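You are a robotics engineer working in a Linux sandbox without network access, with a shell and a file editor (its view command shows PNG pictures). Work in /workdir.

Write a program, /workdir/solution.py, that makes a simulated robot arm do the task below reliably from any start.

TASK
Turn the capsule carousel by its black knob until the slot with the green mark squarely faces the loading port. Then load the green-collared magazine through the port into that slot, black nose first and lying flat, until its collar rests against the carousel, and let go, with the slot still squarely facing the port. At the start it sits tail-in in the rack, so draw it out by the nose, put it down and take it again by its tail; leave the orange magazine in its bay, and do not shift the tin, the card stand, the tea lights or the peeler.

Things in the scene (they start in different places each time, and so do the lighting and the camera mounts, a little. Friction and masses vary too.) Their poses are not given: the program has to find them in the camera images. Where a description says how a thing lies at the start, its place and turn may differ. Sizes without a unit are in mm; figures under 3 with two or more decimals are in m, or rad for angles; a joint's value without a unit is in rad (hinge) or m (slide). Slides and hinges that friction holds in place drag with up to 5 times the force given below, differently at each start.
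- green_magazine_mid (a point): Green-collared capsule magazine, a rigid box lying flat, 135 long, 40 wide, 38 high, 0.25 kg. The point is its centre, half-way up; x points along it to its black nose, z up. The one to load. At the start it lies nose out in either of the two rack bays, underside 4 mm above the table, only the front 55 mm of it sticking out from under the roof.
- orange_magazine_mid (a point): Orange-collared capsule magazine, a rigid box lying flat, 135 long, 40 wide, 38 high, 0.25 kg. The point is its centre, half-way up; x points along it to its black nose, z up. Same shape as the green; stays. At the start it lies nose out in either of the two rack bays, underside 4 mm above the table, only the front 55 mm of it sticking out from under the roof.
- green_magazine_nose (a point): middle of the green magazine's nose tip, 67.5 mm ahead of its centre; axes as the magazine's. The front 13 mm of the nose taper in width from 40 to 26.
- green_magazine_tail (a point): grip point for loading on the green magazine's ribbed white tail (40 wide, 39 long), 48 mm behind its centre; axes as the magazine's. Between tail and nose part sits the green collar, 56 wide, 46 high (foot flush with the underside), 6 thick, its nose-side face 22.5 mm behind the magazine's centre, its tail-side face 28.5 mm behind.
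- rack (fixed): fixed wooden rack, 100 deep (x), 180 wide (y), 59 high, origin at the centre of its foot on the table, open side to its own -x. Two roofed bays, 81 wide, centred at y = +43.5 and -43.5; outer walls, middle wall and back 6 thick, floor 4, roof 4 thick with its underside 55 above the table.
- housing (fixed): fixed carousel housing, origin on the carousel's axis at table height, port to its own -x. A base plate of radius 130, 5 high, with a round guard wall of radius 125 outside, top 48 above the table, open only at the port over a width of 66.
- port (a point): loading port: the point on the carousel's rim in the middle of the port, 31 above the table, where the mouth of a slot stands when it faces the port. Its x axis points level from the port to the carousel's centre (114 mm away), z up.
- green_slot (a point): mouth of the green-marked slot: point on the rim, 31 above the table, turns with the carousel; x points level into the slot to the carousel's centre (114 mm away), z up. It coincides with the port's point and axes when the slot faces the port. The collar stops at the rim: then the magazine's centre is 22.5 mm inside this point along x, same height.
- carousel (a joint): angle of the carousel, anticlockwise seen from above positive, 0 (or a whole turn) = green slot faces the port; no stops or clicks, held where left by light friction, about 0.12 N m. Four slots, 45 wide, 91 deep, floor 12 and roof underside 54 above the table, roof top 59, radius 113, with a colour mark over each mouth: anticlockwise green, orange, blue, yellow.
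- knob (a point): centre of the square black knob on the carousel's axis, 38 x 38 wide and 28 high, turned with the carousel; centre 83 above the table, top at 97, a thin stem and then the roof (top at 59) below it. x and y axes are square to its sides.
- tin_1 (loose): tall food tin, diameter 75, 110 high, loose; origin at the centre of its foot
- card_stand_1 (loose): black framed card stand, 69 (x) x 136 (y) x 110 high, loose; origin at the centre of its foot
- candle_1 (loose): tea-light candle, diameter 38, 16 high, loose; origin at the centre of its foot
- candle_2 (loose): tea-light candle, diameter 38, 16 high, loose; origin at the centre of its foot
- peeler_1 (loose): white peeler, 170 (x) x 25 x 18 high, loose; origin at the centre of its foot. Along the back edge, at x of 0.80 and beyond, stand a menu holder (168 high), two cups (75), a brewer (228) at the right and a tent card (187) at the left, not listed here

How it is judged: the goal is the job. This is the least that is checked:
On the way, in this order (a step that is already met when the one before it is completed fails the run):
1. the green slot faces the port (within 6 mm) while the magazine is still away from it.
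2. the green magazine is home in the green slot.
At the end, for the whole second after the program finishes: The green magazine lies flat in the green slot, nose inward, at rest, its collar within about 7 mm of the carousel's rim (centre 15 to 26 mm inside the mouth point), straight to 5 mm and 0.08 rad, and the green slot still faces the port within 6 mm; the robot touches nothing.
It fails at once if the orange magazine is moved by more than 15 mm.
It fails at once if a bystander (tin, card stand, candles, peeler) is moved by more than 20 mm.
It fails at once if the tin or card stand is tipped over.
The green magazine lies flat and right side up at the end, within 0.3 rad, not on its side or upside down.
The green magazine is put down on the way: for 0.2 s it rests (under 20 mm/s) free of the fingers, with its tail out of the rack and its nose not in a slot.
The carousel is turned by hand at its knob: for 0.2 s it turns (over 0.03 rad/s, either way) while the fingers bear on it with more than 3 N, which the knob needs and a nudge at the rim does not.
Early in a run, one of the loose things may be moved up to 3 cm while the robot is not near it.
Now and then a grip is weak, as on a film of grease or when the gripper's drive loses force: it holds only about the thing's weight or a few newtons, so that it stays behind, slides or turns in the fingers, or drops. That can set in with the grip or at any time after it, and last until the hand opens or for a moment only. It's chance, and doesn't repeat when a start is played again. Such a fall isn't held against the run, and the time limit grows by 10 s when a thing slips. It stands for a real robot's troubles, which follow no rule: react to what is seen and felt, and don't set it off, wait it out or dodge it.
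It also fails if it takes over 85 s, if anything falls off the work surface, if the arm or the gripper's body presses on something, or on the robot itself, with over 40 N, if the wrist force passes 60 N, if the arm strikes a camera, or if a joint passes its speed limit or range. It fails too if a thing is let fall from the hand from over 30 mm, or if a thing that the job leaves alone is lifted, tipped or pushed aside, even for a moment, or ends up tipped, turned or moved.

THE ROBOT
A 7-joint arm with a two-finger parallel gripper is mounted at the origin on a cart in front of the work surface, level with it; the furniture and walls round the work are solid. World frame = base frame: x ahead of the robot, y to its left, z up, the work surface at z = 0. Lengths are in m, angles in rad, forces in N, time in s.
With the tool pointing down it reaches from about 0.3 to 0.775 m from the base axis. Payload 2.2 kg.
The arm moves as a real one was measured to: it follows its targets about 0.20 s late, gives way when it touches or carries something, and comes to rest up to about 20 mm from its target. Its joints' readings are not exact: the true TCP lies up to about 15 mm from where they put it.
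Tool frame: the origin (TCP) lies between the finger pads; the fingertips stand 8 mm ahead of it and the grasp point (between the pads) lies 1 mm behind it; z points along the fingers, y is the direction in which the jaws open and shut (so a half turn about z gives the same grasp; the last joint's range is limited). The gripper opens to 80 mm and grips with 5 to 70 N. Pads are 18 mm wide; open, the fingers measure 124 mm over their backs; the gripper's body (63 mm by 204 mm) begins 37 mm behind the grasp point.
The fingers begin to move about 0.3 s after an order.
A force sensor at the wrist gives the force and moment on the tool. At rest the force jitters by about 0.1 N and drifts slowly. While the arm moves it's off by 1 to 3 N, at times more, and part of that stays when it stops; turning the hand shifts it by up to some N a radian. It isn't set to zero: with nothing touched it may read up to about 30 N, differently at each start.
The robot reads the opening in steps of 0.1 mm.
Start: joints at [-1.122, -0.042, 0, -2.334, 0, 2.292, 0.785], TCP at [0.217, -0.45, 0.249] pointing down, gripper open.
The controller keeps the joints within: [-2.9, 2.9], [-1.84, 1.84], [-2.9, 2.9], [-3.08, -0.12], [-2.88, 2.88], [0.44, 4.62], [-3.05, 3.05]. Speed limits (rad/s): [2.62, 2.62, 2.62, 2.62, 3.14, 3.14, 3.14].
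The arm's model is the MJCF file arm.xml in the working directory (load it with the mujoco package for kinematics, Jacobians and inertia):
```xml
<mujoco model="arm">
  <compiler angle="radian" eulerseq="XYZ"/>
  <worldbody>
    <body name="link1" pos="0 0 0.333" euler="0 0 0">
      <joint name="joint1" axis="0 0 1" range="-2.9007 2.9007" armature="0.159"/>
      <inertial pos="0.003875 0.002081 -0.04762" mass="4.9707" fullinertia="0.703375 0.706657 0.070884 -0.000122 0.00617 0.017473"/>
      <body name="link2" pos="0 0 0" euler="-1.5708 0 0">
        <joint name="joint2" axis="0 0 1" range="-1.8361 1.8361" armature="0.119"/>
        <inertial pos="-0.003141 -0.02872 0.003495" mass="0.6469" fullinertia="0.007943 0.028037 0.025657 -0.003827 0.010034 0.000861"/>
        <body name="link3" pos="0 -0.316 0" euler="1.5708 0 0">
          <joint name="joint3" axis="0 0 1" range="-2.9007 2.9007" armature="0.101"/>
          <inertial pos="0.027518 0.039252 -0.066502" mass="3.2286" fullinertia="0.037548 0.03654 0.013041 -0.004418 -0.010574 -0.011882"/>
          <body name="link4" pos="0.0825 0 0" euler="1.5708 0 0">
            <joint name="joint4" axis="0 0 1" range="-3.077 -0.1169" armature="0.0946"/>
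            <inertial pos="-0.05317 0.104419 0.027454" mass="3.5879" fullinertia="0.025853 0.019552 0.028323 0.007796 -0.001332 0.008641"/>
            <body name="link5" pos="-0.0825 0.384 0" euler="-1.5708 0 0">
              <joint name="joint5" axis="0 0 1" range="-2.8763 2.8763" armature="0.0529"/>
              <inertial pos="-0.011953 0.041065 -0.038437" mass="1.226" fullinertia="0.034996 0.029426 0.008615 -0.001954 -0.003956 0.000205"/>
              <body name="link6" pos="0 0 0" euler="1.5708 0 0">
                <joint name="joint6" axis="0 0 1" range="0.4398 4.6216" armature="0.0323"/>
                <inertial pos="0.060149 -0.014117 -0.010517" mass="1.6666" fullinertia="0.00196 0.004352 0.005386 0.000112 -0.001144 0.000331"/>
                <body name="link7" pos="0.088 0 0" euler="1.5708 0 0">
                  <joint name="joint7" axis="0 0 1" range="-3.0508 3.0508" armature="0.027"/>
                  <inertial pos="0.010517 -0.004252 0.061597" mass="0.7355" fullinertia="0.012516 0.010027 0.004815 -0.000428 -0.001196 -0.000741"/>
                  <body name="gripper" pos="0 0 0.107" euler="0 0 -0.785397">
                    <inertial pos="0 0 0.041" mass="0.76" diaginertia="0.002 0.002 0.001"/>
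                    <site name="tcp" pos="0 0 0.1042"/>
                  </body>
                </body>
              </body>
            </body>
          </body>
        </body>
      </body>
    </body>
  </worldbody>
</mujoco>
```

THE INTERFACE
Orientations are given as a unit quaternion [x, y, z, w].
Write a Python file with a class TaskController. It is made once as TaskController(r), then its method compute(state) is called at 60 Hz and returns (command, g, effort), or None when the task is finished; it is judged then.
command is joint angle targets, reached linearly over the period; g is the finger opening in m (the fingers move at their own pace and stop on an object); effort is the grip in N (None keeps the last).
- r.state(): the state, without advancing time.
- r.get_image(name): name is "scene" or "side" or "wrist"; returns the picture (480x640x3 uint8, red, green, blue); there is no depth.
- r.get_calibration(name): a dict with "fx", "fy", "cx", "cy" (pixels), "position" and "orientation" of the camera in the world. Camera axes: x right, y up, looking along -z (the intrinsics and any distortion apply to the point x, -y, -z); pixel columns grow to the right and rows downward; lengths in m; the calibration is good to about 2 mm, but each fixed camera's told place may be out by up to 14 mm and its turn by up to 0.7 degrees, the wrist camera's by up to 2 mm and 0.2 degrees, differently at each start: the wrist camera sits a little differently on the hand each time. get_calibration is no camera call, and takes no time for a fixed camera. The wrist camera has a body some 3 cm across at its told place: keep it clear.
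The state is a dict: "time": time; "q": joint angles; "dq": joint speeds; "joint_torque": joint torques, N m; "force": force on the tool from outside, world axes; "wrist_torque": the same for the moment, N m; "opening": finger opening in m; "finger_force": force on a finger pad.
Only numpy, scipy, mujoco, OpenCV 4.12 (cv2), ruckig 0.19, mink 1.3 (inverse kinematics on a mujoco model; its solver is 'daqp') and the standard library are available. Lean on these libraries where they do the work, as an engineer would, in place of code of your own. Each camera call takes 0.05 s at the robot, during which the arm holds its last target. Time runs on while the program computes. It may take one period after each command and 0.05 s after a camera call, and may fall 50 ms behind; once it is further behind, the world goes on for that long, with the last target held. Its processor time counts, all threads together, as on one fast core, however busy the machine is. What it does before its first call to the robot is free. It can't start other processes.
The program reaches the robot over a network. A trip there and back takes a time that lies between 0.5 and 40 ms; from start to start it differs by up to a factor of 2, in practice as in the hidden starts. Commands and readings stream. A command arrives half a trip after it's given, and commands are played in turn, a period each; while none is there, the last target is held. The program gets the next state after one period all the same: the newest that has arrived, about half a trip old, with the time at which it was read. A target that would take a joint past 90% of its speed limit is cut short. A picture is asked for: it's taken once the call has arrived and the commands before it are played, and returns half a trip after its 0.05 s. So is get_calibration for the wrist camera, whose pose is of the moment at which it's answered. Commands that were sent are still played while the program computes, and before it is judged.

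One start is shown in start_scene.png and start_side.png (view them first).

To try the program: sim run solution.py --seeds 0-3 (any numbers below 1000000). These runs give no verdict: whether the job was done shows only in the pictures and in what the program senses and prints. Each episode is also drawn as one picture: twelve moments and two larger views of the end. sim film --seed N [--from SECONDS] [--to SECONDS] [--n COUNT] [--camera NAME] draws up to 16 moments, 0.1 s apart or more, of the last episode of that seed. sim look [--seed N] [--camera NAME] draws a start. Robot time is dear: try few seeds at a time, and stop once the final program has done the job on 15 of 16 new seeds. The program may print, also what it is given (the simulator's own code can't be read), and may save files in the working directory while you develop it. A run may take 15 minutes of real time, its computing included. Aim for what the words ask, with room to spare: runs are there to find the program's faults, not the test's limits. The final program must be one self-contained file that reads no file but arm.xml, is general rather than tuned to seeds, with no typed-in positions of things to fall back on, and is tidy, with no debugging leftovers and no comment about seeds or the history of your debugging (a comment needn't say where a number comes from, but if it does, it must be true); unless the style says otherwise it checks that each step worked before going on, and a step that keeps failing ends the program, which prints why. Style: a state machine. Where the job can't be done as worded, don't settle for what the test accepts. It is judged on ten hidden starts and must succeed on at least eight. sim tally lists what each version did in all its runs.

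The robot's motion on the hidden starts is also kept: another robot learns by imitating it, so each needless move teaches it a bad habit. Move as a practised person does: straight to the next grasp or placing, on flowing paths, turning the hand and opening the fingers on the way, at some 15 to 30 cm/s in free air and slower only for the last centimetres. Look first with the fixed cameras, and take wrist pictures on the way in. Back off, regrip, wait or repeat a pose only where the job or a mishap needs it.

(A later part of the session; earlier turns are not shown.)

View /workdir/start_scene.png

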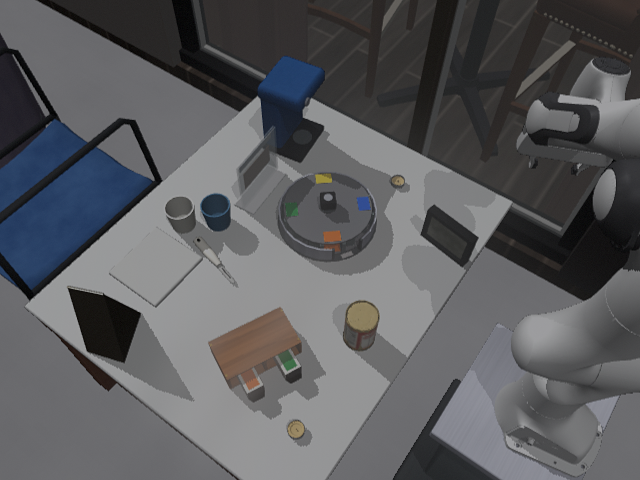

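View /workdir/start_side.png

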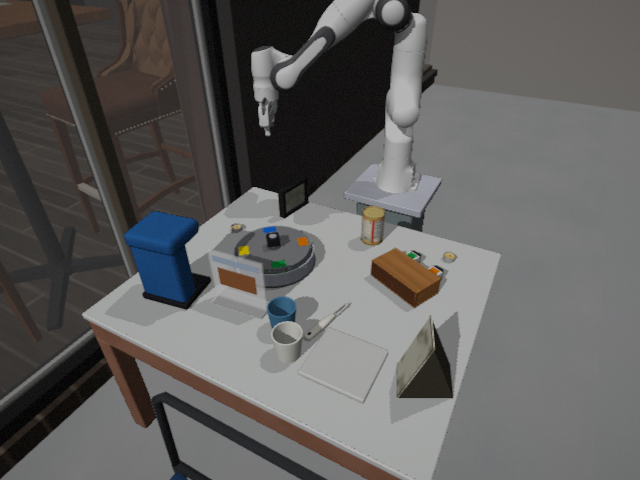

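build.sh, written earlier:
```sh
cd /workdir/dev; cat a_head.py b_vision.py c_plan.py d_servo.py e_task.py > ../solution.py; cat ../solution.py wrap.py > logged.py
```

```bash
cd /workdir; wc -l dev/*.py solution.py; cat dev/a_head.py dev/b_vision.py
```

```bash
cd /workdir; cat dev/e_task.py
```

```bash
cd /workdir; cat dev/c_plan.py
```

```bash
cd /workdir; cat dev/d_servo.py dev/wrap.py dev/build.sh dev/rp.py dev/chk.py; ls -t data | head -30; sim tally
```

```text
   124 dev/a_head.py
   398 dev/b_vision.py
    16 dev/bias.py
   454 dev/c_plan.py
    20 dev/card.py
    11 dev/chk.py
    31 dev/common.py
   120 dev/d_servo.py
    16 dev/dims.py
   617 dev/e_task.py
    17 dev/fr.py
     8 dev/geo.py
    63 dev/geo2.py
    31 dev/id2.py
    37 dev/ident.py
  1736 dev/logged.py
     9 dev/probe.py
    21 dev/rp.py
    11 dev/show.py
    12 dev/st.py
    41 dev/survey.py
  1460 dev/touch.py
    39 dev/tp.py
    32 dev/ts.py
    29 dev/tv.py
    23 dev/wrap.py
  1713 solution.py
  7089 total
"""Turn the capsule carousel to the green slot and load the green magazine into it.

A state machine (TaskController) on top of three parts:
  Belief   one Kalman filter for the poses of the things, the errors of the cameras and the
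           offsets of the joint readings, fed with colour edges found in the pictures;
  Planner  finds a smooth path for the magazine and the hand that holds it among the bystanders;
  Servo    turns a reference motion into joint targets for the soft, sticky, late arm.
Lengths are in m, angles in rad. Long computations are generators, run a slice per period.
"""
import time
from collections import Counter, deque, namedtuple

import cv2
import mujoco
import numpy as np
from ruckig import InputParameter, OutputParameter, Ruckig
from scipy.interpolate import BSpline, CubicHermiteSpline
from scipy.optimize import minimize
from scipy.spatial.transform import Rotation

cv2.setNumThreads(1)
DT = 1 / 60
UP = np.array([0.0, 0.0, 1.0])

# Magazine (own frame: origin at its centre, x to the nose).
HALF_LENGTH, HALF_WIDTH, HALF_HEIGHT, TAPER = 0.0675, 0.020, 0.019, 0.013
COLLAR_X, COLLAR_HALF_WIDTH, COLLAR_TOP = (-0.0285, -0.0225), 0.028, 0.027
STRIPE_X, STRIPE_HALF_WIDTH, STRIPE_Z = (-0.0195, 0.0505), 0.013, 0.0195
PATCH_X = (-0.061, -0.035)  # the grey patch on the tail, as wide as the green stripe
HOME_DEPTH = HALF_LENGTH - COLLAR_X[1]  # of the nose tip in the slot when the collar rests
WEIGHT = 0.25 * 9.81
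# Rack.
RACK_HALF, RACK_TOP, RACK_FLOOR, BAY_Y = (0.050, 0.090), 0.059, 0.004, 0.0435
# Carousel and housing.
MARK_R, MARK_HALF_WIDTH, MARK_Z = (0.077, 0.107), 0.021, 0.0595
TAB_R, TAB_HALF_WIDTH, TAB_Z = (0.116, 0.128), 0.015, 0.0055
MOUTH_R, BASE_R, SLOT_Z, KNOB_Z, KNOB_WIDTH = 0.114, 0.130, 0.033, 0.083, 0.038
# Bystanders.
TIN_R, TIN_TOP, CANDLE_R, CANDLE_TOP = 0.0375, 0.110, 0.019, 0.016
CARD_HALF, CARD_TOP = (0.011, 0.068), 0.110  # its upright frame, as the cameras see it
BACK_ROW_X = 0.80


class Failure(Exception):
    """The job cannot go on; the message says why."""


# ------------------------------------------------------------------ geometry

def wrap(angle):
    return (angle + np.pi) % (2 * np.pi) - np.pi


def heading(angle):
    return np.array([np.cos(angle), np.sin(angle), 0.0])


def bearing(vector):
    return np.arctan2(vector[1], vector[0])


def turn(rotvec):
    return cv2.Rodrigues(np.asarray(rotvec, float))[0]


def attitude(yaw, pitch=0.0, roll=0.0):
    """Rotation matrix; a positive pitch lowers the x axis."""
    return turn([0, 0, yaw]) @ turn([0, pitch, 0]) @ turn([roll, 0, 0])


def rectangle(xs, half_width, z):
    return np.array([[xs[0], -half_width, z], [xs[1], -half_width, z],
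                     [xs[1], half_width, z], [xs[0], half_width, z]])


def box_corners(pose, half, height):
    corners = np.vstack([rectangle((-half[0], half[0]), half[1], z) for z in (0, height)])
    return corners @ turn([0, 0, pose[2]]).T + (pose[0], pose[1], 0)


def drum_corners(centre, radius, height, count=12):
    return np.array([(*centre, z) + radius * heading(a) for z in (0, height)
                     for a in np.arange(count) * 2 * np.pi / count])


class Arm:
    """Kinematics and inertia of the arm."""

    def __init__(self):
        self.model = mujoco.MjModel.from_xml_path("arm.xml")
        self.data = mujoco.MjData(self.model)

    def pose(self, q):
        self.data.qpos[:] = q
        mujoco.mj_kinematics(self.model, self.data)
        return self.data.site_xpos[0].copy(), self.data.site_xmat[0].reshape(3, 3).copy()

    def jacobian(self, point):
        """Of a point on the hand, at the configuration last given to pose()."""
        jac = np.zeros((6, 7))
        mujoco.mj_comPos(self.model, self.data)
        mujoco.mj_jac(self.model, self.data, jac[:3], jac[3:], point, self.model.nbody - 1)
        return jac

    def torque(self, q, dq, ddq):
        """Joint torques that the motion takes, gravity apart."""
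        moving, still = np.zeros(7), np.zeros(7)
        for out, speed, acceleration in ((moving, dq, ddq), (still, 0.0, 0.0)):
            self.data.qpos[:], self.data.qvel[:], self.data.qacc[:] = q, speed, acceleration
            mujoco.mj_inverse(self.model, self.data)
            out[:] = self.data.qfrc_inverse
        return moving - still

    def solve(self, position, rotation, q):
        """Joint angles near q that give a tool pose; joint 3 is left as it is."""
        q, free = q.copy(), [0, 1, 3, 4, 5, 6]
        for _ in range(3):
            p, r = self.pose(q)
            error = np.r_[position - p, cv2.Rodrigues(rotation @ r.T)[0].ravel()]
            jac = self.jacobian(p)[:, free]
            q[free] += np.linalg.solve(jac.T @ jac + 1e-6 * np.eye(6), jac.T @ error)
        return q


# ------------------------------------------------------------------ seeing

class View:
    """A picture with the pose of its camera (optical axes: x right, y down, z ahead)."""

    def __init__(self, image, lens, position, rotation):
        self.image, self.lens, self.position, self.rotation = image, lens, position, rotation

    def project(self, points):
        p = (points - self.position) @ self.rotation
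        return p[..., :2] / np.maximum(p[..., 2:], 1e-3) * self.lens[:2] + self.lens[2:]

    def cast(self, points, z):
        """Where the lines of sight through the points meet the level plane z."""
        rays = points - self.position
        return self.position + rays * (z - self.position[2]) / rays[:, 2:]

    def sample(self, pixels):
        pixels = pixels.astype(np.float32)
        return cv2.remap(self.image, pixels[..., 0], pixels[..., 1], cv2.INTER_LINEAR)


class TopView:
    """A picture redrawn as a map of the level plane at height z (rows along x, columns along y)."""

    def __init__(self, view, z, low=(0.24, -0.50), high=(BACK_ROW_X + 0.04, 0.52), cell=0.002):
        self.low, self.cell = np.array(low), cell
        rows, columns = ((np.array(high) - low) / cell).astype(int)
        fx, fy, cx, cy = view.lens
        plane = np.array([[0, cell, low[0]], [cell, 0, low[1]], [0, 0, z]])
        plane[:, 2] -= view.position
        warp = np.array([[fx, 0, cx], [0, fy, cy], [0, 0, 1]]) @ view.rotation.T @ plane
        self.image = cv2.warpPerspective(view.image, warp, (columns, rows),
                                         flags=cv2.INTER_LINEAR | cv2.WARP_INVERSE_MAP,
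                                         borderValue=(128, 128, 128))
        self.hsv = cv2.cvtColor(self.image, cv2.COLOR_RGB2HSV)

    def mask(self, colour):
        hues, saturation = COLOURS[colour]
        return cv2.inRange(self.hsv, (hues[0], saturation, 22), (hues[1], 255, 255))

    def place(self, pixels):
        return np.asarray(pixels, float)[..., ::-1] * self.cell + self.low

    def pixel(self, places):
        return np.rint((np.asarray(places)[..., :2] - self.low)[..., ::-1] / self.cell).astype(int)

    def blobs(self, mask, least_area):
        """Outlines, in metres, of the patches of a mask; the largest first."""
        outlines = cv2.findContours(mask, cv2.RETR_EXTERNAL, cv2.CHAIN_APPROX_SIMPLE)[0]
        outlines = [self.place(o[:, 0]).astype(np.float32) for o in outlines if len(o) > 3]
        return sorted((o for o in outlines if cv2.contourArea(o) > least_area),
                      key=cv2.contourArea, reverse=True)

    def round_brush(self, diameter):
        size = int(diameter / self.cell) // 2 * 2 + 1
        return cv2.getStructuringElement(cv2.MORPH_ELLIPSE, (size, size))


# OpenCV hue range and least saturation.
COLOURS = {"green": ((50, 88), 75), "blue": ((98, 122), 90), "yellow": ((20, 35), 100),
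           "orange": ((5, 19), 100), "wood": ((4, 17), 85), "gold": ((16, 30), 62)}
MARK_COLOURS = ("green", "orange", "blue", "yellow")


def tint(pixels, colour):
    """How much of a colour the pixels have, whatever the light on them."""
    r, g, b = np.moveaxis(pixels.astype(np.float32), -1, 0)
    if colour in ("white", "grey"):
        light = (r + g + b) / ((r + g + b).max(axis=-1, keepdims=True) + 30)
        return light if colour == "white" else 1 - light
    strong, weak = {"green": (g, np.maximum(r, b)), "blue": (b, r), "yellow": (g, b),
                    "orange": (r, b), "wood": (r, b)}[colour]
    return (strong - weak) / (strong + 10)


class Outline:
    """Points on the colour edges of a thing, in its own frame, each with its outward direction."""

    def __init__(self, *edges):
        """An edge is (colour, start, end); seen from above, the colour lies to its left."""
        points, outward, colours = [], [], []
        for colour, start, end in edges:
            length = np.linalg.norm(end - start)
            count = int(np.clip(length / 0.004, 4, 12))
            points += list(start + np.linspace(0.15, 0.85, count)[:, None] * (end - start))
            outward += [np.cross(end - start, UP) / length] * count
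            colours += [colour] * count
        self.points, self.outward, self.colours = map(np.array, (points, outward, colours))

    def search(self, view, position, rotation, reach):
        """Finds the edges within reach (pixels) of where the pose puts them.

        Returns which points were found, their pixels and the edges' normals in the picture."""
        points = self.points @ rotation.T + position
        pixels = view.project(points)
        along = view.project(points + 1e-3 * np.cross(UP, self.outward) @ rotation.T) - pixels
        normals = np.c_[-along[:, 1], along[:, 0]] / np.linalg.norm(along, axis=1)[:, None]
        offsets = np.arange(-reach - 1, reach + 1.1, 0.5)
        profiles = view.sample(pixels[:, None] + normals[:, None] * offsets[:, None])
        level = np.zeros(profiles.shape[:2])
        for colour in set(self.colours):
            level[self.colours == colour] = tint(profiles[self.colours == colour], colour)
        drop = level[:, :-4] - level[:, 4:]
        likeliest = (drop * (1 - 0.5 * (offsets[2:-2] / reach) ** 2)).argmax(axis=1)
        peak = drop[np.arange(len(drop)), likeliest]
        weight = np.maximum(drop - 0.5 * peak[:, None], 0) + 1e-9
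        weight *= np.abs(np.arange(drop.shape[1]) - likeliest[:, None]) < 5
        pixels = pixels + normals * (weight @ offsets[2:-2] / weight.sum(axis=1))[:, None]
        inside = np.all((pixels > 4) & (pixels < (635, 463)), axis=1)
        return inside & (peak > 0.17), pixels, normals


def sides(colour, corners):
    return [(colour, corners[i], corners[(i + 1) % 4]) for i in range(4)]


MARKS = Outline(*[edge for k, colour in enumerate(MARK_COLOURS) for edge in sides(
    colour, rectangle(MARK_R, MARK_HALF_WIDTH, MARK_Z) @ attitude(k * np.pi / 2).T)])
TAB = Outline(*sides("white", rectangle(TAB_R, TAB_HALF_WIDTH, TAB_Z))[::2] * 3)
STRIPE_EDGES = sides("green", rectangle(STRIPE_X, STRIPE_HALF_WIDTH, STRIPE_Z))
PATCH_EDGES = sides("grey", rectangle(PATCH_X, STRIPE_HALF_WIDTH, STRIPE_Z))
MAGAZINE = Outline(*STRIPE_EDGES, *PATCH_EDGES)
TAIL = Outline(*PATCH_EDGES)
NOSE = Outline(*sides("green", rectangle((0.018, STRIPE_X[1]), STRIPE_HALF_WIDTH, STRIPE_Z))[:3])


def rack_outline(eye):
    """The rack's silhouette from a point given in the rack's frame."""
    edges = []
    for colour, start, end in sides("wood", rectangle((-RACK_HALF[0], RACK_HALF[0]), RACK_HALF[1], RACK_TOP)):
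        sink = RACK_TOP * UP * (np.cross(end - start, UP) @ (eye - start) > 0)
        edges.append((colour, start - sink, end - sink))
    return Outline(*edges)


class Shot:
    """A picture as it came: a wrist picture has the joint readings of its moment."""

    def __init__(self, camera, image, q=None, dq=None):
        self.camera, self.image, self.q, self.dq = camera, image, q, dq


class Belief:
    """Iterated Kalman filter over named blocks of unknowns.

    'joints' is what the joint readings lack; 'scene', 'side' and 'wrist' are the cameras' errors
    of place and turn; 'moment' is the error of one picture alone (place, turn, time);
    'axis', 'slot' and 'port' are the carousel's axis and the bearings of the green slot and the
    port from it; 'rack' is x, y, yaw; 'magazine' is x, y, z, yaw, pitch, roll."""

    SPREAD = {"joints": [0.012] * 4 + [0.02] * 3, "scene": [0.008] * 3 + [0.007] * 3,
              "side": [0.008] * 3 + [0.007] * 3, "wrist": [0.0012] * 3 + [0.002] * 3,
              "moment": [0.0003] * 3 + [0.0012] * 3 + [0.006], "axis": [0.03] * 2, "slot": [0.2],
              "port": [0.1], "rack": [0.03, 0.03, 0.2], "magazine": [0.03] * 3 + [0.2] * 3}
    BLOCKS = {"marks": ("axis", "slot"), "tab": ("axis", "port"),
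              "rack": ("rack",), "magazine": ("magazine",)}

    def __init__(self, arm, calibrations, q):
        self.arm, self.index, spread = arm, {}, []
        for name, values in self.SPREAD.items():
            self.index[name] = np.arange(len(values)) + len(spread)
            spread += values
        self.mean, self.covariance = np.zeros(len(spread)), np.diag(spread) ** 2
        self.lens, self.mount = {}, {}
        for name, c in calibrations.items():
            self.lens[name] = np.array([c["fx"], c["fy"], c["cx"], c["cy"]])
            self.mount[name] = (np.array(c["position"]),
                                Rotation.from_quat(c["orientation"]).as_matrix() * (1, -1, -1))
        p, r = arm.pose(q)
        self.mount["wrist"] = r.T @ (self.mount["wrist"][0] - p), r.T @ self.mount["wrist"][1]

    def __getitem__(self, name):
        return self.mean[self.index[name]]

    def reset(self, name, value, spread=None):
        """Forgets what was known of a block."""
        i = self.index[name]
        self.mean[i] = value
        self.covariance[i, :] = self.covariance[:, i] = 0
        self.covariance[i, i] = np.square(self.SPREAD[name] if spread is None else spread)

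    def view(self, shot, x=None):
        x = self.mean if x is None else x
        moment = x[self.index["moment"]]
        error = x[self.index[shot.camera]] + moment[:6]
        position, rotation = self.mount[shot.camera]
        position, rotation = position + error[:3], rotation @ turn(error[3:])
        if shot.camera == "wrist":
            p, r = self.arm.pose(shot.q + x[self.index["joints"]] + moment[6] * shot.dq)
            position, rotation = p + r @ position, r @ rotation
        return View(shot.image, self.lens[shot.camera], position, rotation)

    def pose(self, thing, x=None):
        x = self.mean if x is None else x
        v = np.concatenate([x[self.index[name]] for name in self.BLOCKS[thing]])
        if thing == "magazine":
            return v[:3], attitude(*v[3:])
        return np.array([v[0], v[1], 0.0]), turn([0, 0, v[2]])

    def observe(self, shot, thing, outline, reach, least, hint=(0, 0)):
        """Fits an outline to a picture, searching within reach (m) of the believed place plus hint.

        The fit is kept, and True returned, if at least `least` points end up on their edges."""
        self.reset("moment", 0.0)
        names = (shot.camera, "moment") + self.BLOCKS[thing] + ("joints",) * (shot.camera == "wrist")
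        used = np.concatenate([self.index[name] for name in names])
        prior = self.covariance[np.ix_(used, used)]
        prior_information, x = np.linalg.inv(prior), self.mean.copy()
        x[self.index[self.BLOCKS[thing][0]][:2]] += hint

        def placed(x):
            view, (p, r) = self.view(shot, x), self.pose(thing, x)
            return view.project(outline.points @ r.T + p)

        view, (p, r) = self.view(shot), self.pose(thing)
        distance = np.linalg.norm(outline.points.mean(axis=0) @ r.T + p - view.position)
        for window in np.geomspace(max(reach * view.lens[0] / distance, 3), 2.5, 4):
            found, pixels, normals = outline.search(self.view(shot, x), *self.pose(thing, x), window)
            if found.sum() < least:
                return False
            here, steps = placed(x), np.eye(len(x))[used] * 1e-6
            jac = np.array([((placed(x + s) - here) * normals).sum(1) for s in steps]).T[found] * 1e6
            miss, start = ((pixels - here) * normals).sum(1)[found], x[used].copy()
            for scale in np.geomspace(window, window / 5, 5):
                left = miss - jac @ (x[used] - start)
                weight = 1 / (1 + (left / scale) ** 2) ** 2 / max(0.6, window / 8) ** 2
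                information = jac.T @ (weight[:, None] * jac)
                x[used] += np.linalg.solve(information + prior_information, jac.T @ (weight * left)
                                           - prior_information @ (x - self.mean)[used])
            yield
        if np.sum(np.abs(left) < 1.0) < least:
            return False
        gain = self.covariance[:, used] @ prior_information
        posterior = np.linalg.inv(information + prior_information)
        self.mean += gain @ (x - self.mean)[used]
        self.covariance += gain @ (posterior - prior) @ gain.T
        self.covariance = (self.covariance + self.covariance.T) / 2
        self.reset("moment", 0.0)
        return True


def centre_of(outline):
    m = cv2.moments(outline)
    return np.array([m["m10"], m["m01"]]) / m["m00"]


def find_carousel(view, **window):
    """The axis and the green slot's bearing that explain most colour marks, or None."""
    top = TopView(view, MARK_Z, **window)
    radius = np.mean(MARK_R)
    marks = [(k, centre_of(blob)) for k, colour in enumerate(MARK_COLOURS)
             for blob in top.blobs(top.mask(colour), 4e-4) if cv2.contourArea(blob) < 2.2e-3]
    best, least_miss = None, 0.045
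    for j, a in marks:
        for k, b in marks:
            if k > j:
                ends = radius * np.exp(0.5j * np.pi * np.array([j, k]))
                spin = complex(*(b - a)) / (ends[1] - ends[0])
                axis = complex(*(a + b)) / 2 - spin / abs(spin) * ends.mean()
                miss = sum(min([0.02] + [abs(axis + spin / abs(spin) * radius * 1j ** n - complex(*c))
                                         for m, c in marks if m == n]) for n in range(4))
                if miss < least_miss:
                    best, least_miss = (np.array([axis.real, axis.imag]), np.angle(spin)), miss
    return best


def find_port(view, axis):
    """Bearing of the white tab that lies on the dark base plate in the port, or None."""
    angles = np.radians(np.arange(0, 360, 0.5))
    angles = angles[np.cos(angles - bearing(view.position[:2] - axis)) > 0.35]

    def brightness(radii, offsets):
        spots = np.array([complex(r, y) for r in radii for y in offsets]) * np.exp(1j * angles)[:, None]
        points = np.stack([spots.real + axis[0], spots.imag + axis[1], np.full(spots.shape, TAB_Z)], -1)
        return view.sample(view.project(points)).mean(axis=(1, 2)) + 5

    tab = brightness((0.120, 0.122, 0.124), (-0.012, -0.006, 0, 0.006, 0.012))
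    beside = [brightness((0.119, 0.122), side * np.array([0.019, 0.023, 0.027])) for side in (-1, 1)]
    contrast = tab / np.maximum(*beside)
    return angles[contrast.argmax()] if contrast.max() > 1.5 else None


def match_magazine(view, guess, reach, spin, axis):
    """Matches the green T of stripe and collar within reach (m) and spin of a guessed pose.

    Returns the pose, or None. The rack and the carousel on `axis` may hide part of it."""
    z, half = guess[2] + STRIPE_Z, 0.064
    top = TopView(view, z, low=guess[:2] - reach - half, high=guess[:2] + reach + half)
    evidence = np.where(top.mask("green") > 0, 1.0, -0.25).astype(np.float32)
    evidence[(top.mask("wood") > 0) | np.all(top.image == 128, axis=2)] = 0
    roof = view.cast(drum_corners(axis, MOUTH_R - 0.002, MARK_Z, 24)[24:], z)
    cv2.fillConvexPoly(evidence, top.pixel(roof), 0)
    size = int(2 * half / top.cell)
    shapes = ((-1, rectangle(np.add(STRIPE_X, (-0.024, 0.012)), 0.021, 0)),
              (1, rectangle(STRIPE_X, STRIPE_HALF_WIDTH, 0)), (2, rectangle(COLLAR_X, COLLAR_HALF_WIDTH, 0)))
    best, best_score = None, 1.5e-4 / top.cell ** 2
    for turned in np.arange(-int(spin / 0.08), int(spin / 0.08) + 1) * 0.08:
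        template = np.zeros((size, size), np.float32)
        for value, corners in shapes:
            corners = (corners @ attitude(guess[3] + turned).T)[:, 1::-1] + half
            cv2.fillConvexPoly(template, np.rint(corners / top.cell * 16).astype(int), value, shift=4)
        _, score, _, at = cv2.minMaxLoc(cv2.matchTemplate(evidence, template, cv2.TM_CCORR))
        if score * (1 - 0.1 * abs(turned)) > best_score:
            best_score = score * (1 - 0.1 * abs(turned))
            best = np.array([*(top.place(at) + half), guess[2], guess[3] + turned, 0])
        yield
    within = best is not None and np.abs(best - guess)[:2].max() < reach - 2 * top.cell
    return best if within else None


def fit_silhouette(view, blob, half, height):
    """Stands a box so that it covers a patch of the plane half-way up it.

    Returns its x, y, yaw (of its short side, up to a half turn) and how well it covers, 0 to 1."""
    patch = cv2.convexHull(blob)

    def misfit(pose):
        shadow = view.cast(box_corners(pose * np.array([1, 1, 10]), half, height), height / 2)
        shadow = cv2.convexHull(shadow[:, :2].astype(np.float32))
        shared = cv2.intersectConvexConvex(shadow * 1e3, patch * 1e3)[0] * 1e-6
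        return -shared / (cv2.contourArea(shadow) + cv2.contourArea(patch) - shared)

    start = min(([*centre_of(patch), yaw / 10] for yaw in np.arange(0, np.pi, 0.2)), key=misfit)
    fit = minimize(misfit, start, method="Nelder-Mead", options={
        "initial_simplex": np.vstack([start, start + 0.006 * np.eye(3)]), "xatol": 5e-4, "fatol": 2e-3})
    return fit.x * (1, 1, 10), -fit.fun


def find_rack(view):
    """Rough pose of the rack and the middle of the green magazine's visible stripe, or None."""
    top = TopView(view, RACK_TOP / 2)
    wood = cv2.morphologyEx(top.mask("wood"), cv2.MORPH_CLOSE, np.ones((3, 3)))
    wood = cv2.morphologyEx(wood, cv2.MORPH_OPEN, top.round_brush(0.034))
    level = TopView(view, RACK_FLOOR + HALF_HEIGHT + STRIPE_Z)
    stripes = level.blobs(level.mask("green"), 2.5e-4)
    for blob in top.blobs(wood, 0.012):
        pose, _ = fit_silhouette(view, blob, RACK_HALF, RACK_TOP)
        for stripe in stripes:
            along, across = (centre_of(stripe) - pose[:2]) @ attitude(pose[2])[:2, :2]
            if 0.045 < abs(along) < 0.10 and abs(across) < 0.075:
                return np.array([*pose[:2], wrap(pose[2] + np.pi * (along > 0))]), centre_of(stripe)
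    return None


def find_card_stand(view, least_cover):
    """x, y, yaw of the black frame, or None."""
    top = TopView(view, CARD_TOP / 2, high=(BACK_ROW_X - 0.06, 0.52))
    value = top.hsv[..., 2]
    best, best_cover = None, least_cover
    for share in (0.22, 0.32, 0.42, 0.52):
        dark = (value < share * np.median(value)).astype(np.uint8)
        for blob in top.blobs(cv2.morphologyEx(dark, cv2.MORPH_OPEN, np.ones((3, 3))), 0.003):
            if cv2.contourArea(cv2.convexHull(blob)) < 0.022:
                pose, cover = fit_silhouette(view, blob, CARD_HALF, CARD_TOP)
                if cover > best_cover:
                    best, best_cover = pose, cover
                yield
        if best_cover > 0.88:
            break
    return best


def find_discs(view, radius, z, count, taken, least_score):
    """Centres of gold-coloured discs (the tin's lid, the tea lights).

    `taken` lists the corner points of the things already found, which are passed over."""
    top = TopView(view, z)
    gold = top.mask("gold").astype(np.float32) / 255
    inner, outer = (top.round_brush(2 * r).astype(np.float32) for r in (0.92 * radius, 1.3 * radius))
    within, around = cv2.filter2D(gold, -1, inner), cv2.filter2D(gold, -1, outer)
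    score = within / inner.sum() - 0.7 * (around - within) / (outer.sum() - inner.sum())
    score[top.pixel((BACK_ROW_X - 0.04, 0))[1]:] = 0
    for corners in taken:
        cv2.fillConvexPoly(score, cv2.convexHull(top.pixel(view.cast(corners, z))), 0)
    discs = []
    while len(discs) < count and score.max() > least_score:
        near_best = (score > 0.95 * score.max()).astype(np.uint8)
        _, labels, _, centres = cv2.connectedComponentsWithStats(near_best)
        discs.append(top.place(centres[labels.flat[score.argmax()]]))
        cv2.circle(score, top.pixel(discs[-1]).tolist(), int(2 * radius / top.cell), 0, -1)
    return discs


def find_bystanders(view, axis, rack, whole):
    """Where the tin, the tea lights and the card stand are, as lists; if `whole`, only those in full view."""
    front = rack - 0.03 * heading(rack[2])
    taken = [drum_corners(axis, BASE_R, MARK_Z),
             box_corners(front, (RACK_HALF[0] + 0.03, RACK_HALF[1]), RACK_TOP)]
    tins = find_discs(view, TIN_R, TIN_TOP, 1, taken[:1], 0.85 if whole else 0.35)
    yield
    taken += [drum_corners(tin, TIN_R + 0.004, TIN_TOP) for tin in tins]
    candles = find_discs(view, CANDLE_R, CANDLE_TOP, 2, taken, 0.6 if whole else 0.35)
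    yield
    card = yield from find_card_stand(view, 0.85 if whole else 0.6)
    return {"tin": tins, "tea light": candles, "card stand": [] if card is None else [card]}
```

```text
# ------------------------------------------------------------------ the job

class TaskController:
    """Each state is a generator that yields once a period and returns the next state.

    survey > take_knob > turn_knob > take_nose > carry > find_magazine > take_tail > load > look_over.
    After a mishap, find_magazine and look_over see how things lie and go back to the step that fits."""

    GRIP_FORCE = 65.0
    TRAVEL_Z = 0.155  # of the TCP, clear of the tin and the card stand
    TRIES = 6

    def __init__(self, robot):
        self.robot, self.arm = robot, Arm()
        self.state = robot.state()
        q = np.array(self.state["q"])
        self.belief = Belief(self.arm, {n: robot.get_calibration(n) for n in ("scene", "side", "wrist")}, q)
        self.motion, self.servo = Motion(self.arm, q), Servo(self.arm, q)
        self.clock, self.lead, self.deadline = self.state["time"], 0.0, 0.0
        self.opening, self.forces = OPEN, deque(maxlen=4)
        self.bystanders, self.green_bay = {}, 0
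        self.magazine = None  # x, y, z, yaw, pitch where it was last let go or seen
        self.grip = None  # None until the magazine is first taken
        self.entry = 0.0, 0.0  # slant and rise of the way into the port
        self.planning = self.plan = None
        self.machine = self.run()

    def compute(self, state):
        self.state, self.deadline = state, time.process_time() + 0.008
        self.forces.append(np.array(state["force"]))
        try:
            next(self.machine)
        except StopIteration:
            return None
        while self.planning is not None and time.process_time() < self.deadline:
            next(self.planning, None)
        due = self.state["time"] + self.lead
        self.clock = max(self.clock, due - 8 * DT)
        while self.clock < due - 0.4 * DT:
            self.clock += DT
            self.servo.follow(self.clock, self.motion.step(self.belief["joints"]))
        return self.servo.command(self.state), self.opening, self.GRIP_FORCE

    def run(self):
        state, entered = self.survey, Counter()
        try:
            while state is not None:
                entered[state] += 1
                if entered[state] > self.TRIES * (2 if state in (self.find_magazine, self.look_over) else 1):
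                    raise Failure(f"the step '{state.__name__}' keeps failing")
                self.say(state.__name__)
                state = yield from state()
            self.say("done")
        except Failure as why:
            self.say(f"gave up: {why}")
            yield from self.brake()

    # -------------------------------------------------------------- knowing

    def say(self, text):
        print(f"{self.state['time']:5.1f} s  {text}")

    @property
    def force(self):
        return np.mean(self.forces, axis=0)

    def hand(self, q=None):
        """Where the hand really is."""
        return hand_pose(*self.arm.pose((self.state["q"] if q is None else q) + self.belief["joints"]))

    def world(self, magazine=None):
        return world_solids(self.belief, self.bystanders, self.green_bay, magazine)

    def slot_angle(self):
        """What the carousel has still to turn."""
        return wrap(self.belief["port"][0] - self.belief["slot"][0])

    def slot_faces_port(self, within):
        self.say(f"the green slot is {self.slot_angle() * MOUTH_R * 1e3:+.1f} mm from the port")
        return abs(self.slot_angle()) * MOUTH_R < within

    def in_bay(self):
        position, rotation = self.belief.pose("rack")
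        centre = position + rotation @ (-0.0375, self.green_bay * BAY_Y, RACK_FLOOR + HALF_HEIGHT)
        return np.array([*centre, self.belief["rack"][2] + np.pi, 0])

    def holding(self, width=2 * HALF_WIDTH):
        return abs(self.state["opening"] - width) < 0.003 and self.state["finger_force"] > 0.3 * self.GRIP_FORCE

    def start_planning(self):
        """Plans the carry in the time that the states leave over."""
        def work():
            self.plan = yield from plan_job(self.world(), self.belief, self.magazine)
            self.planning = None

        self.plan, self.planning = None, work()

    def think(self, computation):
        """Runs a computation in slices while the arm moves on; returns its result."""
        try:
            while True:
                next(computation)
                if time.process_time() > self.deadline:
                    yield
        except StopIteration as end:
            return end.value

    # -------------------------------------------------------------- looking

    def picture(self, camera):
        """The target is held while a picture is taken, so it is first run ahead by half that time."""
        while not self.motion.still and self.lead < 2.5 * DT:
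            self.lead += DT
            yield
        before = self.robot.state()
        image = self.robot.get_image(camera)
        self.state = after = self.robot.state()
        self.lead, self.deadline = 0.0, time.process_time() + 0.03
        joints = CubicHermiteSpline([before["time"], after["time"]], [before["q"], after["q"]],
                                    [before["dq"], after["dq"]])
        moment = after["time"] - 0.054
        return Shot(camera, image, joints(moment), joints(moment, 1))

    def observe(self, *fit, **options):
        return (yield from self.think(self.belief.observe(*fit, **options)))

    def observe_rack(self, shot, reach):
        position, rotation = self.belief.pose("rack")
        outline = rack_outline((self.belief.view(shot).position - position) @ rotation)
        return (yield from self.observe(shot, "rack", outline, reach, 14))

    def observe_carousel(self, shot):
        """Finds the marks wherever the carousel has turned to."""
        axis = self.belief["axis"]
        rough = find_carousel(self.belief.view(shot), low=axis - 0.15, high=axis + 0.15)
        if rough is None:
            return False
        if abs(wrap(rough[1] - self.belief["slot"][0])) > 0.06:
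            self.belief.reset("slot", rough[1])
        return (yield from self.observe(shot, "marks", MARKS, 0.008, 30, hint=rough[0] - axis))

    def observe_slot(self, shot):
        """Measures afresh a slot that should be about where it was left."""
        left = self.belief["slot"]
        self.belief.reset("slot", left, [0.08])
        seen = yield from self.observe(shot, "marks", MARKS, 0.01, 16)
        return seen or (yield from self.observe_carousel(shot))

    def observe_bystanders(self):
        """Looks where the loose things are now; what the arm hides stays where it was.

        Returns whether any has moved."""
        belief, moved = self.belief, False
        view = belief.view((yield from self.picture("scene")))
        seen = yield from self.think(find_bystanders(view, belief["axis"], belief["rack"], bool(self.bystanders)))
        for kind, places in seen.items():
            known = self.bystanders.get(kind, [])
            apart = np.array([np.linalg.norm((old - new)[:2]) for old in known for new in places])
            apart = apart.reshape(len(known), len(places))
            moved |= bool(np.any(apart.min(axis=0, initial=1) > 0.006))
            self.bystanders[kind] = places + [old for old, row in zip(known, apart) if np.all(row > 0.05)]
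        if not self.bystanders["tin"]:
            raise Failure("the tin is not to be seen, so there is no telling what is in the way")
        return moved

    def observe_magazine(self, shot, reach, spin):
        """Finds the free magazine within reach (m) and spin of where it was."""
        belief, rough = self.belief, self.magazine
        if reach > 0:
            rough = yield from self.think(match_magazine(belief.view(shot), rough, reach, spin, belief["axis"]))
        if rough is None:
            return False
        in_slot = is_in_slot(belief, rough)
        belief.reset("magazine", [*rough, 0], [0.006, 0.006, 0.005, 0.06, 0.06 if in_slot else 0.02, 0.01])
        if not (yield from self.observe(shot, "magazine", MAGAZINE, 0.005, 13)):
            return False
        self.magazine = belief["magazine"][:5]
        if not in_slot and depth_in_rack(belief, self.magazine) < 0 and self.magazine[2] < HALF_HEIGHT + 0.003:
            self.magazine[[2, 4]] = HALF_HEIGHT, 0
        self.say(f"#lies {np.round(belief['magazine'], 4).tolist()} rough {np.round(rough, 3)}")
        return True

    def observe_grip(self, droops=(0.0,)):
        """The grip as the wrist camera sees it, or None; tries each droop of the free end in turn."""
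        shot = yield from self.picture("wrist")
        hand, (x, z, pitch) = self.hand(shot.q), self.grip
        for droop in droops:
            expected = magazine_in(hand, (x, z, pitch - np.sign(x) * droop))
            self.belief.reset("magazine", [*expected, 0], [0.005, 0.005, 0.005, 0.03, 0.1, 0.02])
            if (yield from self.observe(shot, "magazine", MAGAZINE, 0.004, 22 if x > 0 else 10)):
                self.say(f"#in hand {np.round(np.subtract(grip_of(hand, self.belief['magazine']), self.grip), 4)}")
                return grip_of(hand, self.belief["magazine"])
        return None

    def is_grip_kept(self, seen, droop):
        return seen is not None and np.all(np.abs(np.subtract(seen, self.grip)) < (0.005, 0.004, droop))

    # -------------------------------------------------------------- acting

    def wait(self, condition, timeout=15.0):
        end = self.state["time"] + timeout
        while not condition() and self.state["time"] < end:
            yield
        return condition()

    def brake(self):
        self.motion.held = True
        yield from self.wait(lambda: self.motion.still)
        yield from self.wait(lambda: False, Servo.DELAY)

    def go(self, *points, limit=0.12, careful=True):
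        """Moves by way of the points to the last, or until something is in the way."""
        resting_force = self.force
        self.motion.start(curve(self.motion.pose, *points), limit, careful)
        yield from self.wait(lambda: self.motion.still or np.linalg.norm(self.force - resting_force) > 20)
        yield from self.brake()

    def set_off_to(self, goal):
        """Starts the open hand on the lowest clear way to a grip on the magazine."""
        start, planner = self.motion.pose, Planner(self.world(self.magazine), hand_solids(OPEN))
        needed = min(0.7, 0.9 * planner.tightest(np.array([start, goal]))[0])
        ways = [curve(start, goal)] + [arch(start, goal, max(start[2], goal[2]) + hop) for hop in (0.035, 0.07)]
        near = np.linalg.norm((goal - start)[:2]) < 0.13
        clear = (way for way in ways if near and planner.tightest(way[::4])[0] >= needed)
        way = next(clear, arch(start, goal, self.TRAVEL_Z))
        self.motion.start(way, np.maximum(planner.safe_speeds(way), 0.12))

    def close_in(self, width, look=None, meanwhile=()):
        """Finishes the move under way and closes the fingers on something `width` wide.

        Calls look() twice on the way in and runs `meanwhile` as the fingers close.
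        Returns whether the grip is good."""
        motion, resting_force = self.motion, None
        looks = [way for way in (0.13, 0.065) if look and way < motion.way_left + 0.03]
        while motion.time_left > 0.28:
            if looks and motion.way_left < looks[0]:
                looks.pop(0)
                if not (yield from look()) and not looks:
                    return (yield from self.back_off("lost sight of the thing to grip"))
            if motion.way_left < 0.04:
                resting_force = self.force if resting_force is None else resting_force
                if np.linalg.norm(self.force - resting_force) > 10:
                    return (yield from self.back_off("bumped into something"))
            yield
        self.opening = 0.0
        yield from meanwhile
        yield from self.wait(lambda: self.state["finger_force"] > 0.7 * self.GRIP_FORCE
                             or self.state["opening"] < width - 0.01, 0.9)
        if self.holding(width):
            return True
        self.say(f"poor grip: {self.state['opening'] * 1e3:.1f} mm, {self.state['finger_force']:.0f} N")
        yield from self.release()
        return False

    def back_off(self, why):
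        self.say(why)
        yield from self.brake()
        yield from self.go(raised(self.motion.pose, 0.03))
        return False

    def release(self):
        self.opening, self.servo.load, self.servo.free = OPEN, 0.0, np.zeros(7)
        if not (yield from self.wait(lambda: self.state["opening"] > OPEN - 0.014
                                     and self.state["finger_force"] < 1, 2.0)):
            raise Failure("the fingers do not open")
        self.servo.free, self.servo.integral = np.ones(7), np.zeros(7)

    def nearest_on(self, path):
        return np.linalg.norm((path - self.motion.pose) * Planner.SCALE, axis=1).argmin()

    def laid_down(self, hand):
        """Where the magazine would lie if it were lowered from a hand pose."""
        magazine = magazine_in(hand, self.grip)
        magazine[[2, 4]] = HALF_HEIGHT + RACK_FLOOR * (depth_in_rack(self.belief, magazine) > 0.02), 0
        return magazine

    def set_down(self, path):
        """Lays the magazine, if it is still in the fingers, on the nearest clear spot of its path."""
        if self.state["opening"] > 2 * HALF_WIDTH - 0.005:
            planner, here = Planner(self.world(), hand_solids(OPEN, self.grip)), self.nearest_on(path)

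            def is_clear(k):
                landing = hand_on(self.laid_down(path[k]), self.grip)
                return planner.tightest(np.linspace(path[k], landing, 6))[0] > 0.4

            stops = sorted(range(here % 6, len(path), 6), key=lambda k: abs(k - here - 2))
            stop = next(filter(is_clear, stops), len(path) - 1)
            self.magazine = self.laid_down(path[stop])
            way = path[np.linspace(here, stop, abs(stop - here) // 3 + 1).astype(int)]
            yield from self.go(*way, hand_on(self.magazine, self.grip), limit=0.12)
        yield from self.release()

    # -------------------------------------------------------------- states

    def survey(self):
        """Finds the carousel, the port, the rack and the green magazine's bay with the scene camera."""
        belief = self.belief
        shot = yield from self.picture("scene")
        carousel, rack = find_carousel(belief.view(shot)), find_rack(belief.view(shot))
        if carousel is None or rack is None:
            self.say("the carousel or the rack with the green magazine is not to be seen")
            return self.survey
        belief.reset("axis", carousel[0])
        belief.reset("slot", carousel[1])
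        belief.reset("rack", rack[0])
        seen = yield from self.observe(shot, "marks", MARKS, 0.008, 50)
        port = find_port(belief.view(shot), belief["axis"])
        if not seen or port is None or not (yield from self.observe_rack(shot, 0.007)):
            self.say("the marks, the port or the rack cannot be made out")
< truncated lines 310-339 >
... * drop) for share in (0.9, 0.55, 0.25, 0)))
        else:
            path = arch(start, goal, self.TRAVEL_Z)
        self.motion.start(path, FAST)
        good = yield from self.close_in(KNOB_WIDTH, look, self.look_round())
        return self.turn_knob if good else self.regain_knob

    def look_round(self):
        """Keeps the loose things, and the plan for the magazine in its bay, up to date."""
        moved = yield from self.observe_bystanders()
        if moved and self.grip is None:
            self.magazine = self.in_bay()
            self.start_planning()

    def turn_knob(self):
        """Turns until the wrist camera sees the green mark at the port, then lets go."""
        belief, motion = self.belief, self.motion
        ahead = belief["slot"][0] - self.hand()[3]
        self.servo.free = np.eye(7)[6]
        for _ in range(3):
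            motion.start(curve(motion.pose, motion.pose + (0, 0, 0, self.slot_angle(), 0)), FAST)
            yield from self.wait(lambda: motion.still or not self.holding(KNOB_WIDTH))
            yield from self.brake()
            belief.reset("slot", self.hand()[3] + ahead)
            if not self.holding(KNOB_WIDTH) or not (yield from self.observe_slot((yield from self.picture("wrist")))):
                self.say("the knob has slipped")
                break
            if self.slot_faces_port(0.002):
                self.opening = OPEN
                yield from self.look_round()
                yield from self.release()
                return self.take_nose if self.grip is None else self.look_over
        yield from self.release()
        return self.regain_knob

    def regain_knob(self):
        """Lifts the hand off the knob and sees how the carousel stands."""
        yield from self.go(raised(self.motion.pose, 0.14 - self.motion.pose[2]), limit=FAST, careful=False)
        yield from self.observe_carousel((yield from self.picture("wrist")))
        return self.take_knob

    def take_nose(self):
        """Goes to the nose and grips it, once there is a plan for the carry."""
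        belief, motion = self.belief, self.motion
        untouched = self.grip is None
        if untouched:
            self.magazine = self.in_bay()
            self.set_off_to(hand_on(self.magazine, self.plan and self.plan.grip or NOSE_GRIPS[0]))
            if not (yield from self.check_slot_in_passing()):
                yield from self.brake()
                return self.take_knob
        else:
            self.start_planning()
        while self.plan is None:
            motion.held = motion.way_left < 0.2
            yield
        if self.plan.obstacle:
            raise Failure(self.plan.obstacle)
        grip = self.plan.grip
        self.say(f"#plan {self.plan.place} {grip}")
        if not untouched:
            self.set_off_to(hand_on(self.magazine, grip))
        motion.held = False
        motion.aim(hand_on(self.magazine, grip))
        belief.reset("magazine", [*self.magazine, 0], [0.004, 0.004, 0.0005 if untouched else 0.002, 0.03, 0.005, 0.005])

        def look():
            shot, before = (yield from self.picture("wrist")), belief["rack"]
            if untouched:
                yield from self.observe_rack(shot, 0.012)
            seen = yield from self.observe(shot, "magazine", NOSE, 0.009, 12, hint=(belief["rack"] - before)[:2])
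            self.magazine = belief["magazine"][:5]
            motion.aim(hand_on(self.magazine, grip))
            return seen

        good = yield from self.close_in(2 * HALF_WIDTH, look, self.observe_bystanders())
        self.grip = grip_of(self.hand(), self.magazine)
        return self.carry if good else self.find_magazine

    def check_slot_in_passing(self):
        """Whether the slot, now let go, faces the port; seen as the camera passes over them."""
        def over_port():
            camera = self.motion.pose[:3] + attitudes(self.motion.pose) @ self.belief.mount["wrist"][0]
            return (camera[:2] - self.belief["axis"]) @ heading(self.belief["port"][0])[:2] > 0.13

        yield from self.wait(lambda: over_port() or self.motion.way_left < 0.2)
        shot = yield from self.picture("wrist")
        if not (yield from self.observe_slot(shot)):
            return True
        yield from self.observe(shot, "tab", TAB, 0.004, 12)
        return self.slot_faces_port(0.0035)

    def carry(self):
        """Draws the magazine out, brings it round and puts it down before the port."""
        motion = self.motion
        resting = resting_place(self.belief, *self.plan.place)
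        share, thing, path = yield from self.think(self.path_to(resting))
        self.say(f"#path {share:.2f} {thing} grip {np.round(self.grip, 4)}")
        if share < 0:
            self.say(f"the {thing} is in the way")
            yield from self.set_down(curve(*self.plan.route))
            return self.find_magazine
        motion.start(path, Planner(self.world(), hand_solids(2 * HALF_WIDTH, self.grip)).safe_speeds(path))
        self.servo.load, resting_force = WEIGHT, self.force
        last_look, seen = self.state["time"], self.grip
        while motion.time_left > 0.15:
            yield
            since, jolt = self.state["time"] - last_look, np.linalg.norm(self.forces[-1] - self.forces[0]) > 3
            if not self.holding() or np.linalg.norm(self.force - resting_force) > 18:
                seen = None
            elif motion.time_left > 0.4 and (since > 0.7 or since > 0.25 and jolt):
                last_look, seen = self.state["time"], (yield from self.observe_grip((0, 0.2, 0.4)))
            if not self.is_grip_kept(seen, 0.05):
                return (yield from self.recover_carry(path, seen))
        self.magazine = resting
        yield from self.release()
        return self.find_magazine

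    def path_to(self, resting):
        """Fits the planned route to the grip and the things as they now are: (share, thing, path)."""
        start, route = self.motion.pose, self.plan.route
        goal = raised(hand_on(resting, self.grip), -0.0005)
        planner = Planner(self.world(), hand_solids(2 * HALF_WIDTH, self.grip))
        route = route + np.linspace(start - route[0], goal - route[-1], len(route))
        options = [planner.rated((yield from planner.smooth(route, FIRM)))]
        if options[0][0] < ROOMY:
            options.append(planner.rated((yield from planner.smooth(route, FIRM * 4))))
        if max(option[0] for option in options) < TIGHT:
            magazine = magazine_in(start, self.grip)
            guesses = carry_guesses(magazine, self.grip, goal, depth_in_rack(self.belief, magazine))
            options.append((yield from planner.best_of(guesses)))
        share, thing, points = max(options, key=lambda option: option[0])
        return share, thing, curve(*points)

    def recover_carry(self, path, seen):
        """Carries on with a magazine that has turned but hangs firm again; else lays it down."""
        self.say("the magazine has slipped or caught")
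        self.magazine = self.laid_down(self.hand())
        yield from self.brake()
        if seen is not None and self.holding():
            taken, self.grip = self.grip, seen
            firm = self.is_grip_kept((yield from self.observe_grip()), 0.02)
            hanging = magazine_in(self.hand(), seen)
            aloft = hanging[2] - HALF_HEIGHT - HALF_LENGTH * abs(np.sin(hanging[4])) > RACK_FLOOR + 0.002
            if firm and aloft and np.all(np.abs(np.subtract(seen, taken)) < (0.008, 0.006, 0.45)):
                ahead = path[min(self.nearest_on(path) + 5, len(path) - 2)::4]
                route = Planner.spread(self.motion.pose, *ahead[:-1], raised(path[-1], 0.008), path[-1])
                self.plan = self.plan._replace(route=route)
                return self.carry
            self.grip = taken
        yield from self.set_down(path)
        return self.find_magazine

    def find_magazine(self):
        """Sees, from where the hand has let go, how the magazine lies."""
        behind_collar = self.grip[0] < COLLAR_X[0]
        if (yield from self.observe_magazine((yield from self.picture("wrist")), 0 if behind_collar else 0.04, 0.25)):
            return self.take_nose if depth_in_rack(self.belief, self.magazine) > 0 else self.take_tail
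        return self.look_over

    def take_tail(self):
        """Takes the magazine for loading, if the way from there into the slot is clear."""
        if is_in_slot(self.belief, self.magazine):
            share, thing, grip = choose_last_grip(self.world(), self.belief, self.magazine)
            if share < 0:
                raise Failure(f"the {thing} leaves no room to take the tail")
        else:
            _, share, thing, grip, *self.entry = yield from self.think(
                choose_loading(self.world(), self.belief, self.magazine))
            if share < 0:
                return self.take_nose
        self.say(f"#tail {share:.2f} {thing} {grip} {self.entry}")
        self.set_off_to(hand_on(self.magazine, grip))
        good = yield from self.close_in(2 * HALF_WIDTH)
        self.grip = grip_of(self.hand(), self.magazine)
        return self.load if good else self.find_magazine

    def load(self):
        """Lifts the magazine to the slot's height and pushes it in until the collar is felt."""
        belief, motion, grip, (slant, rise) = self.belief, self.motion, self.grip, self.entry
        by_tail, entry = grip[0] < COLLAR_X[0], entry_depth(slant)

        def at(depth, higher=0.0):
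            return hand_on(in_port(belief, depth, slant, SLOT_Z + higher), grip)

        def depth_of(hand):
            return nose_in_port(belief, magazine_in(hand, grip))[0]

        def push(lead_in, higher=0.0):
            depths = np.arange(depth_of(lead_in[-1]) + 0.001, HOME_DEPTH + 0.012 if by_tail else STARTED_DEPTH, 0.001)
            inside = np.array([at(depth, higher * np.interp(depth, (0.005, 0.03), (1, 0))) for depth in depths])
            planner = Planner(self.world(), hand_solids(2 * HALF_WIDTH, grip))
            nearing = np.linalg.norm((lead_in - lead_in[-1]) * Planner.SCALE, axis=1)
            motion.start(np.vstack([lead_in, inside]), np.r_[
                np.minimum(0.035 + 3 * nearing, planner.safe_speeds(lead_in)),
                np.interp(depths, (0.006, 0.025, HOME_DEPTH - 0.018, HOME_DEPTH - 0.003),
                          (0.035, 0.09 - 0.1 * abs(slant), 0.09, 0.02))])

        def resisted(resting_force):
            depth = depth_of(self.hand())
            self.servo.free = np.ones(7) * (depth < 0.02 or slant != 0 and depth < 0.06)
            allowed = 3 if depth > HOME_DEPTH - 0.003 else 7 if depth < 0.01 else 12
            return (self.force - resting_force) @ heading(belief["port"][0]) > allowed

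        self.servo.load, way = WEIGHT, None
        if is_in_slot(belief, self.magazine):
            push(curve(motion.pose, at(min(depth_of(motion.pose) + 0.002, HOME_DEPTH)), samples=10))
        else:
            way = way_to_port(belief, motion.pose, grip, slant, rise, 100)
            push(way)
            yield from self.wait(lambda: np.linalg.norm((motion.pose - way[-1])[:3]) < 0.005 or not self.holding())
            if not self.holding() or not self.is_grip_kept((yield from self.observe_grip()), 0.03):
                self.say("the magazine has slipped in the fingers")
                yield from self.put_back(way)
                return self.find_magazine

        for higher in (0.0025, -0.0025, None):
            resting_force = self.force
            yield from self.wait(lambda: resisted(resting_force) or motion.still or not self.holding())
            depth = depth_of(motion.pose if motion.still and not by_tail else self.hand())
            self.say(f"#stopped {1e3 * (HOME_DEPTH - depth):.1f} short, force {np.round(self.force - resting_force, 1)}")
            if depth > 0.01 or higher is None or not self.holding():
                break
            self.say("the nose has caught at the mouth")
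            yield from self.brake()
            yield from self.go(at(entry, higher))
            if not self.is_grip_kept((yield from self.observe_grip()), 0.03):
                break
            push(motion.pose[None], higher)
        if depth < 0.03 and way is not None:
            yield from self.put_back(way)
            return self.look_over
        self.magazine = in_port(belief, min(depth, HOME_DEPTH), slant, SLOT_Z - 0.002)
        motion.start(curve(motion.pose, at(depth + 0.001, -0.001)), 0.1, careful=False)
        yield from self.release()
        return self.look_over if by_tail else self.find_magazine

    def put_back(self, way):
        """Backs the magazine out of the port and lays it where it was taken from."""
        held_at = self.laid_down(self.hand())
        yield from self.brake()
        if self.state["opening"] > 2 * HALF_WIDTH - 0.005:
            yield from self.go(*way[self.nearest_on(way)::-4], way[0], limit=0.1)
        else:
            self.magazine = held_at
        yield from self.release()

    def look_over(self):
        """Lifts the hand away, sees how the magazine and the slot stand, and picks the next step."""
        belief, start = self.belief, self.motion.pose
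        if np.linalg.norm((start - self.magazine)[:2]) < 0.07:
            height = max(0.14 - start[2], 0.01)
            yield from self.go(raised(start, 0.6 * height), raised(start, height) * (1, 1, 1, 1, 0),
                               limit=FAST, careful=False)
        else:
            over = hand_on(self.magazine, TAIL_GRIPS[0]) * (1, 1, 0, 1, 0)
            climb = raised(start, max(self.TRAVEL_Z - start[2], 0.01))
            yield from self.go(climb, climb, raised(over, self.TRAVEL_Z), limit=FAST, careful=False)
        shot = yield from self.picture("wrist")
        slot_seen = yield from self.observe_slot(shot)
        if not (yield from self.observe_magazine(shot, 0.11, 0.9)):
            for camera in ("scene", "side"):
                view = belief.view((yield from self.picture(camera)))
                rough = yield from self.think(match_magazine(view, self.magazine, 0.25, np.pi, belief["axis"]))
                if rough is not None and np.linalg.norm((rough - self.magazine)[:4] * Planner.SCALE[:4]) > 0.03:
                    self.magazine = rough
                    return self.look_over
            raise Failure("the green magazine is not to be seen lying right side up")
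        in_slot = is_in_slot(belief, self.magazine)
        short = HOME_DEPTH - nose_in_port(belief, self.magazine)[0]
        if in_slot:
            self.say(f"the collar is {short * 1e3:.1f} mm from the rim")
        if in_slot and short > 0.0035:
            return self.take_tail
        if slot_seen and not self.slot_faces_port(0.004):
            return self.take_knob
        if in_slot:
            return None if slot_seen else self.look_over
        return self.take_nose if depth_in_rack(belief, self.magazine) > 0 else self.take_tail
```

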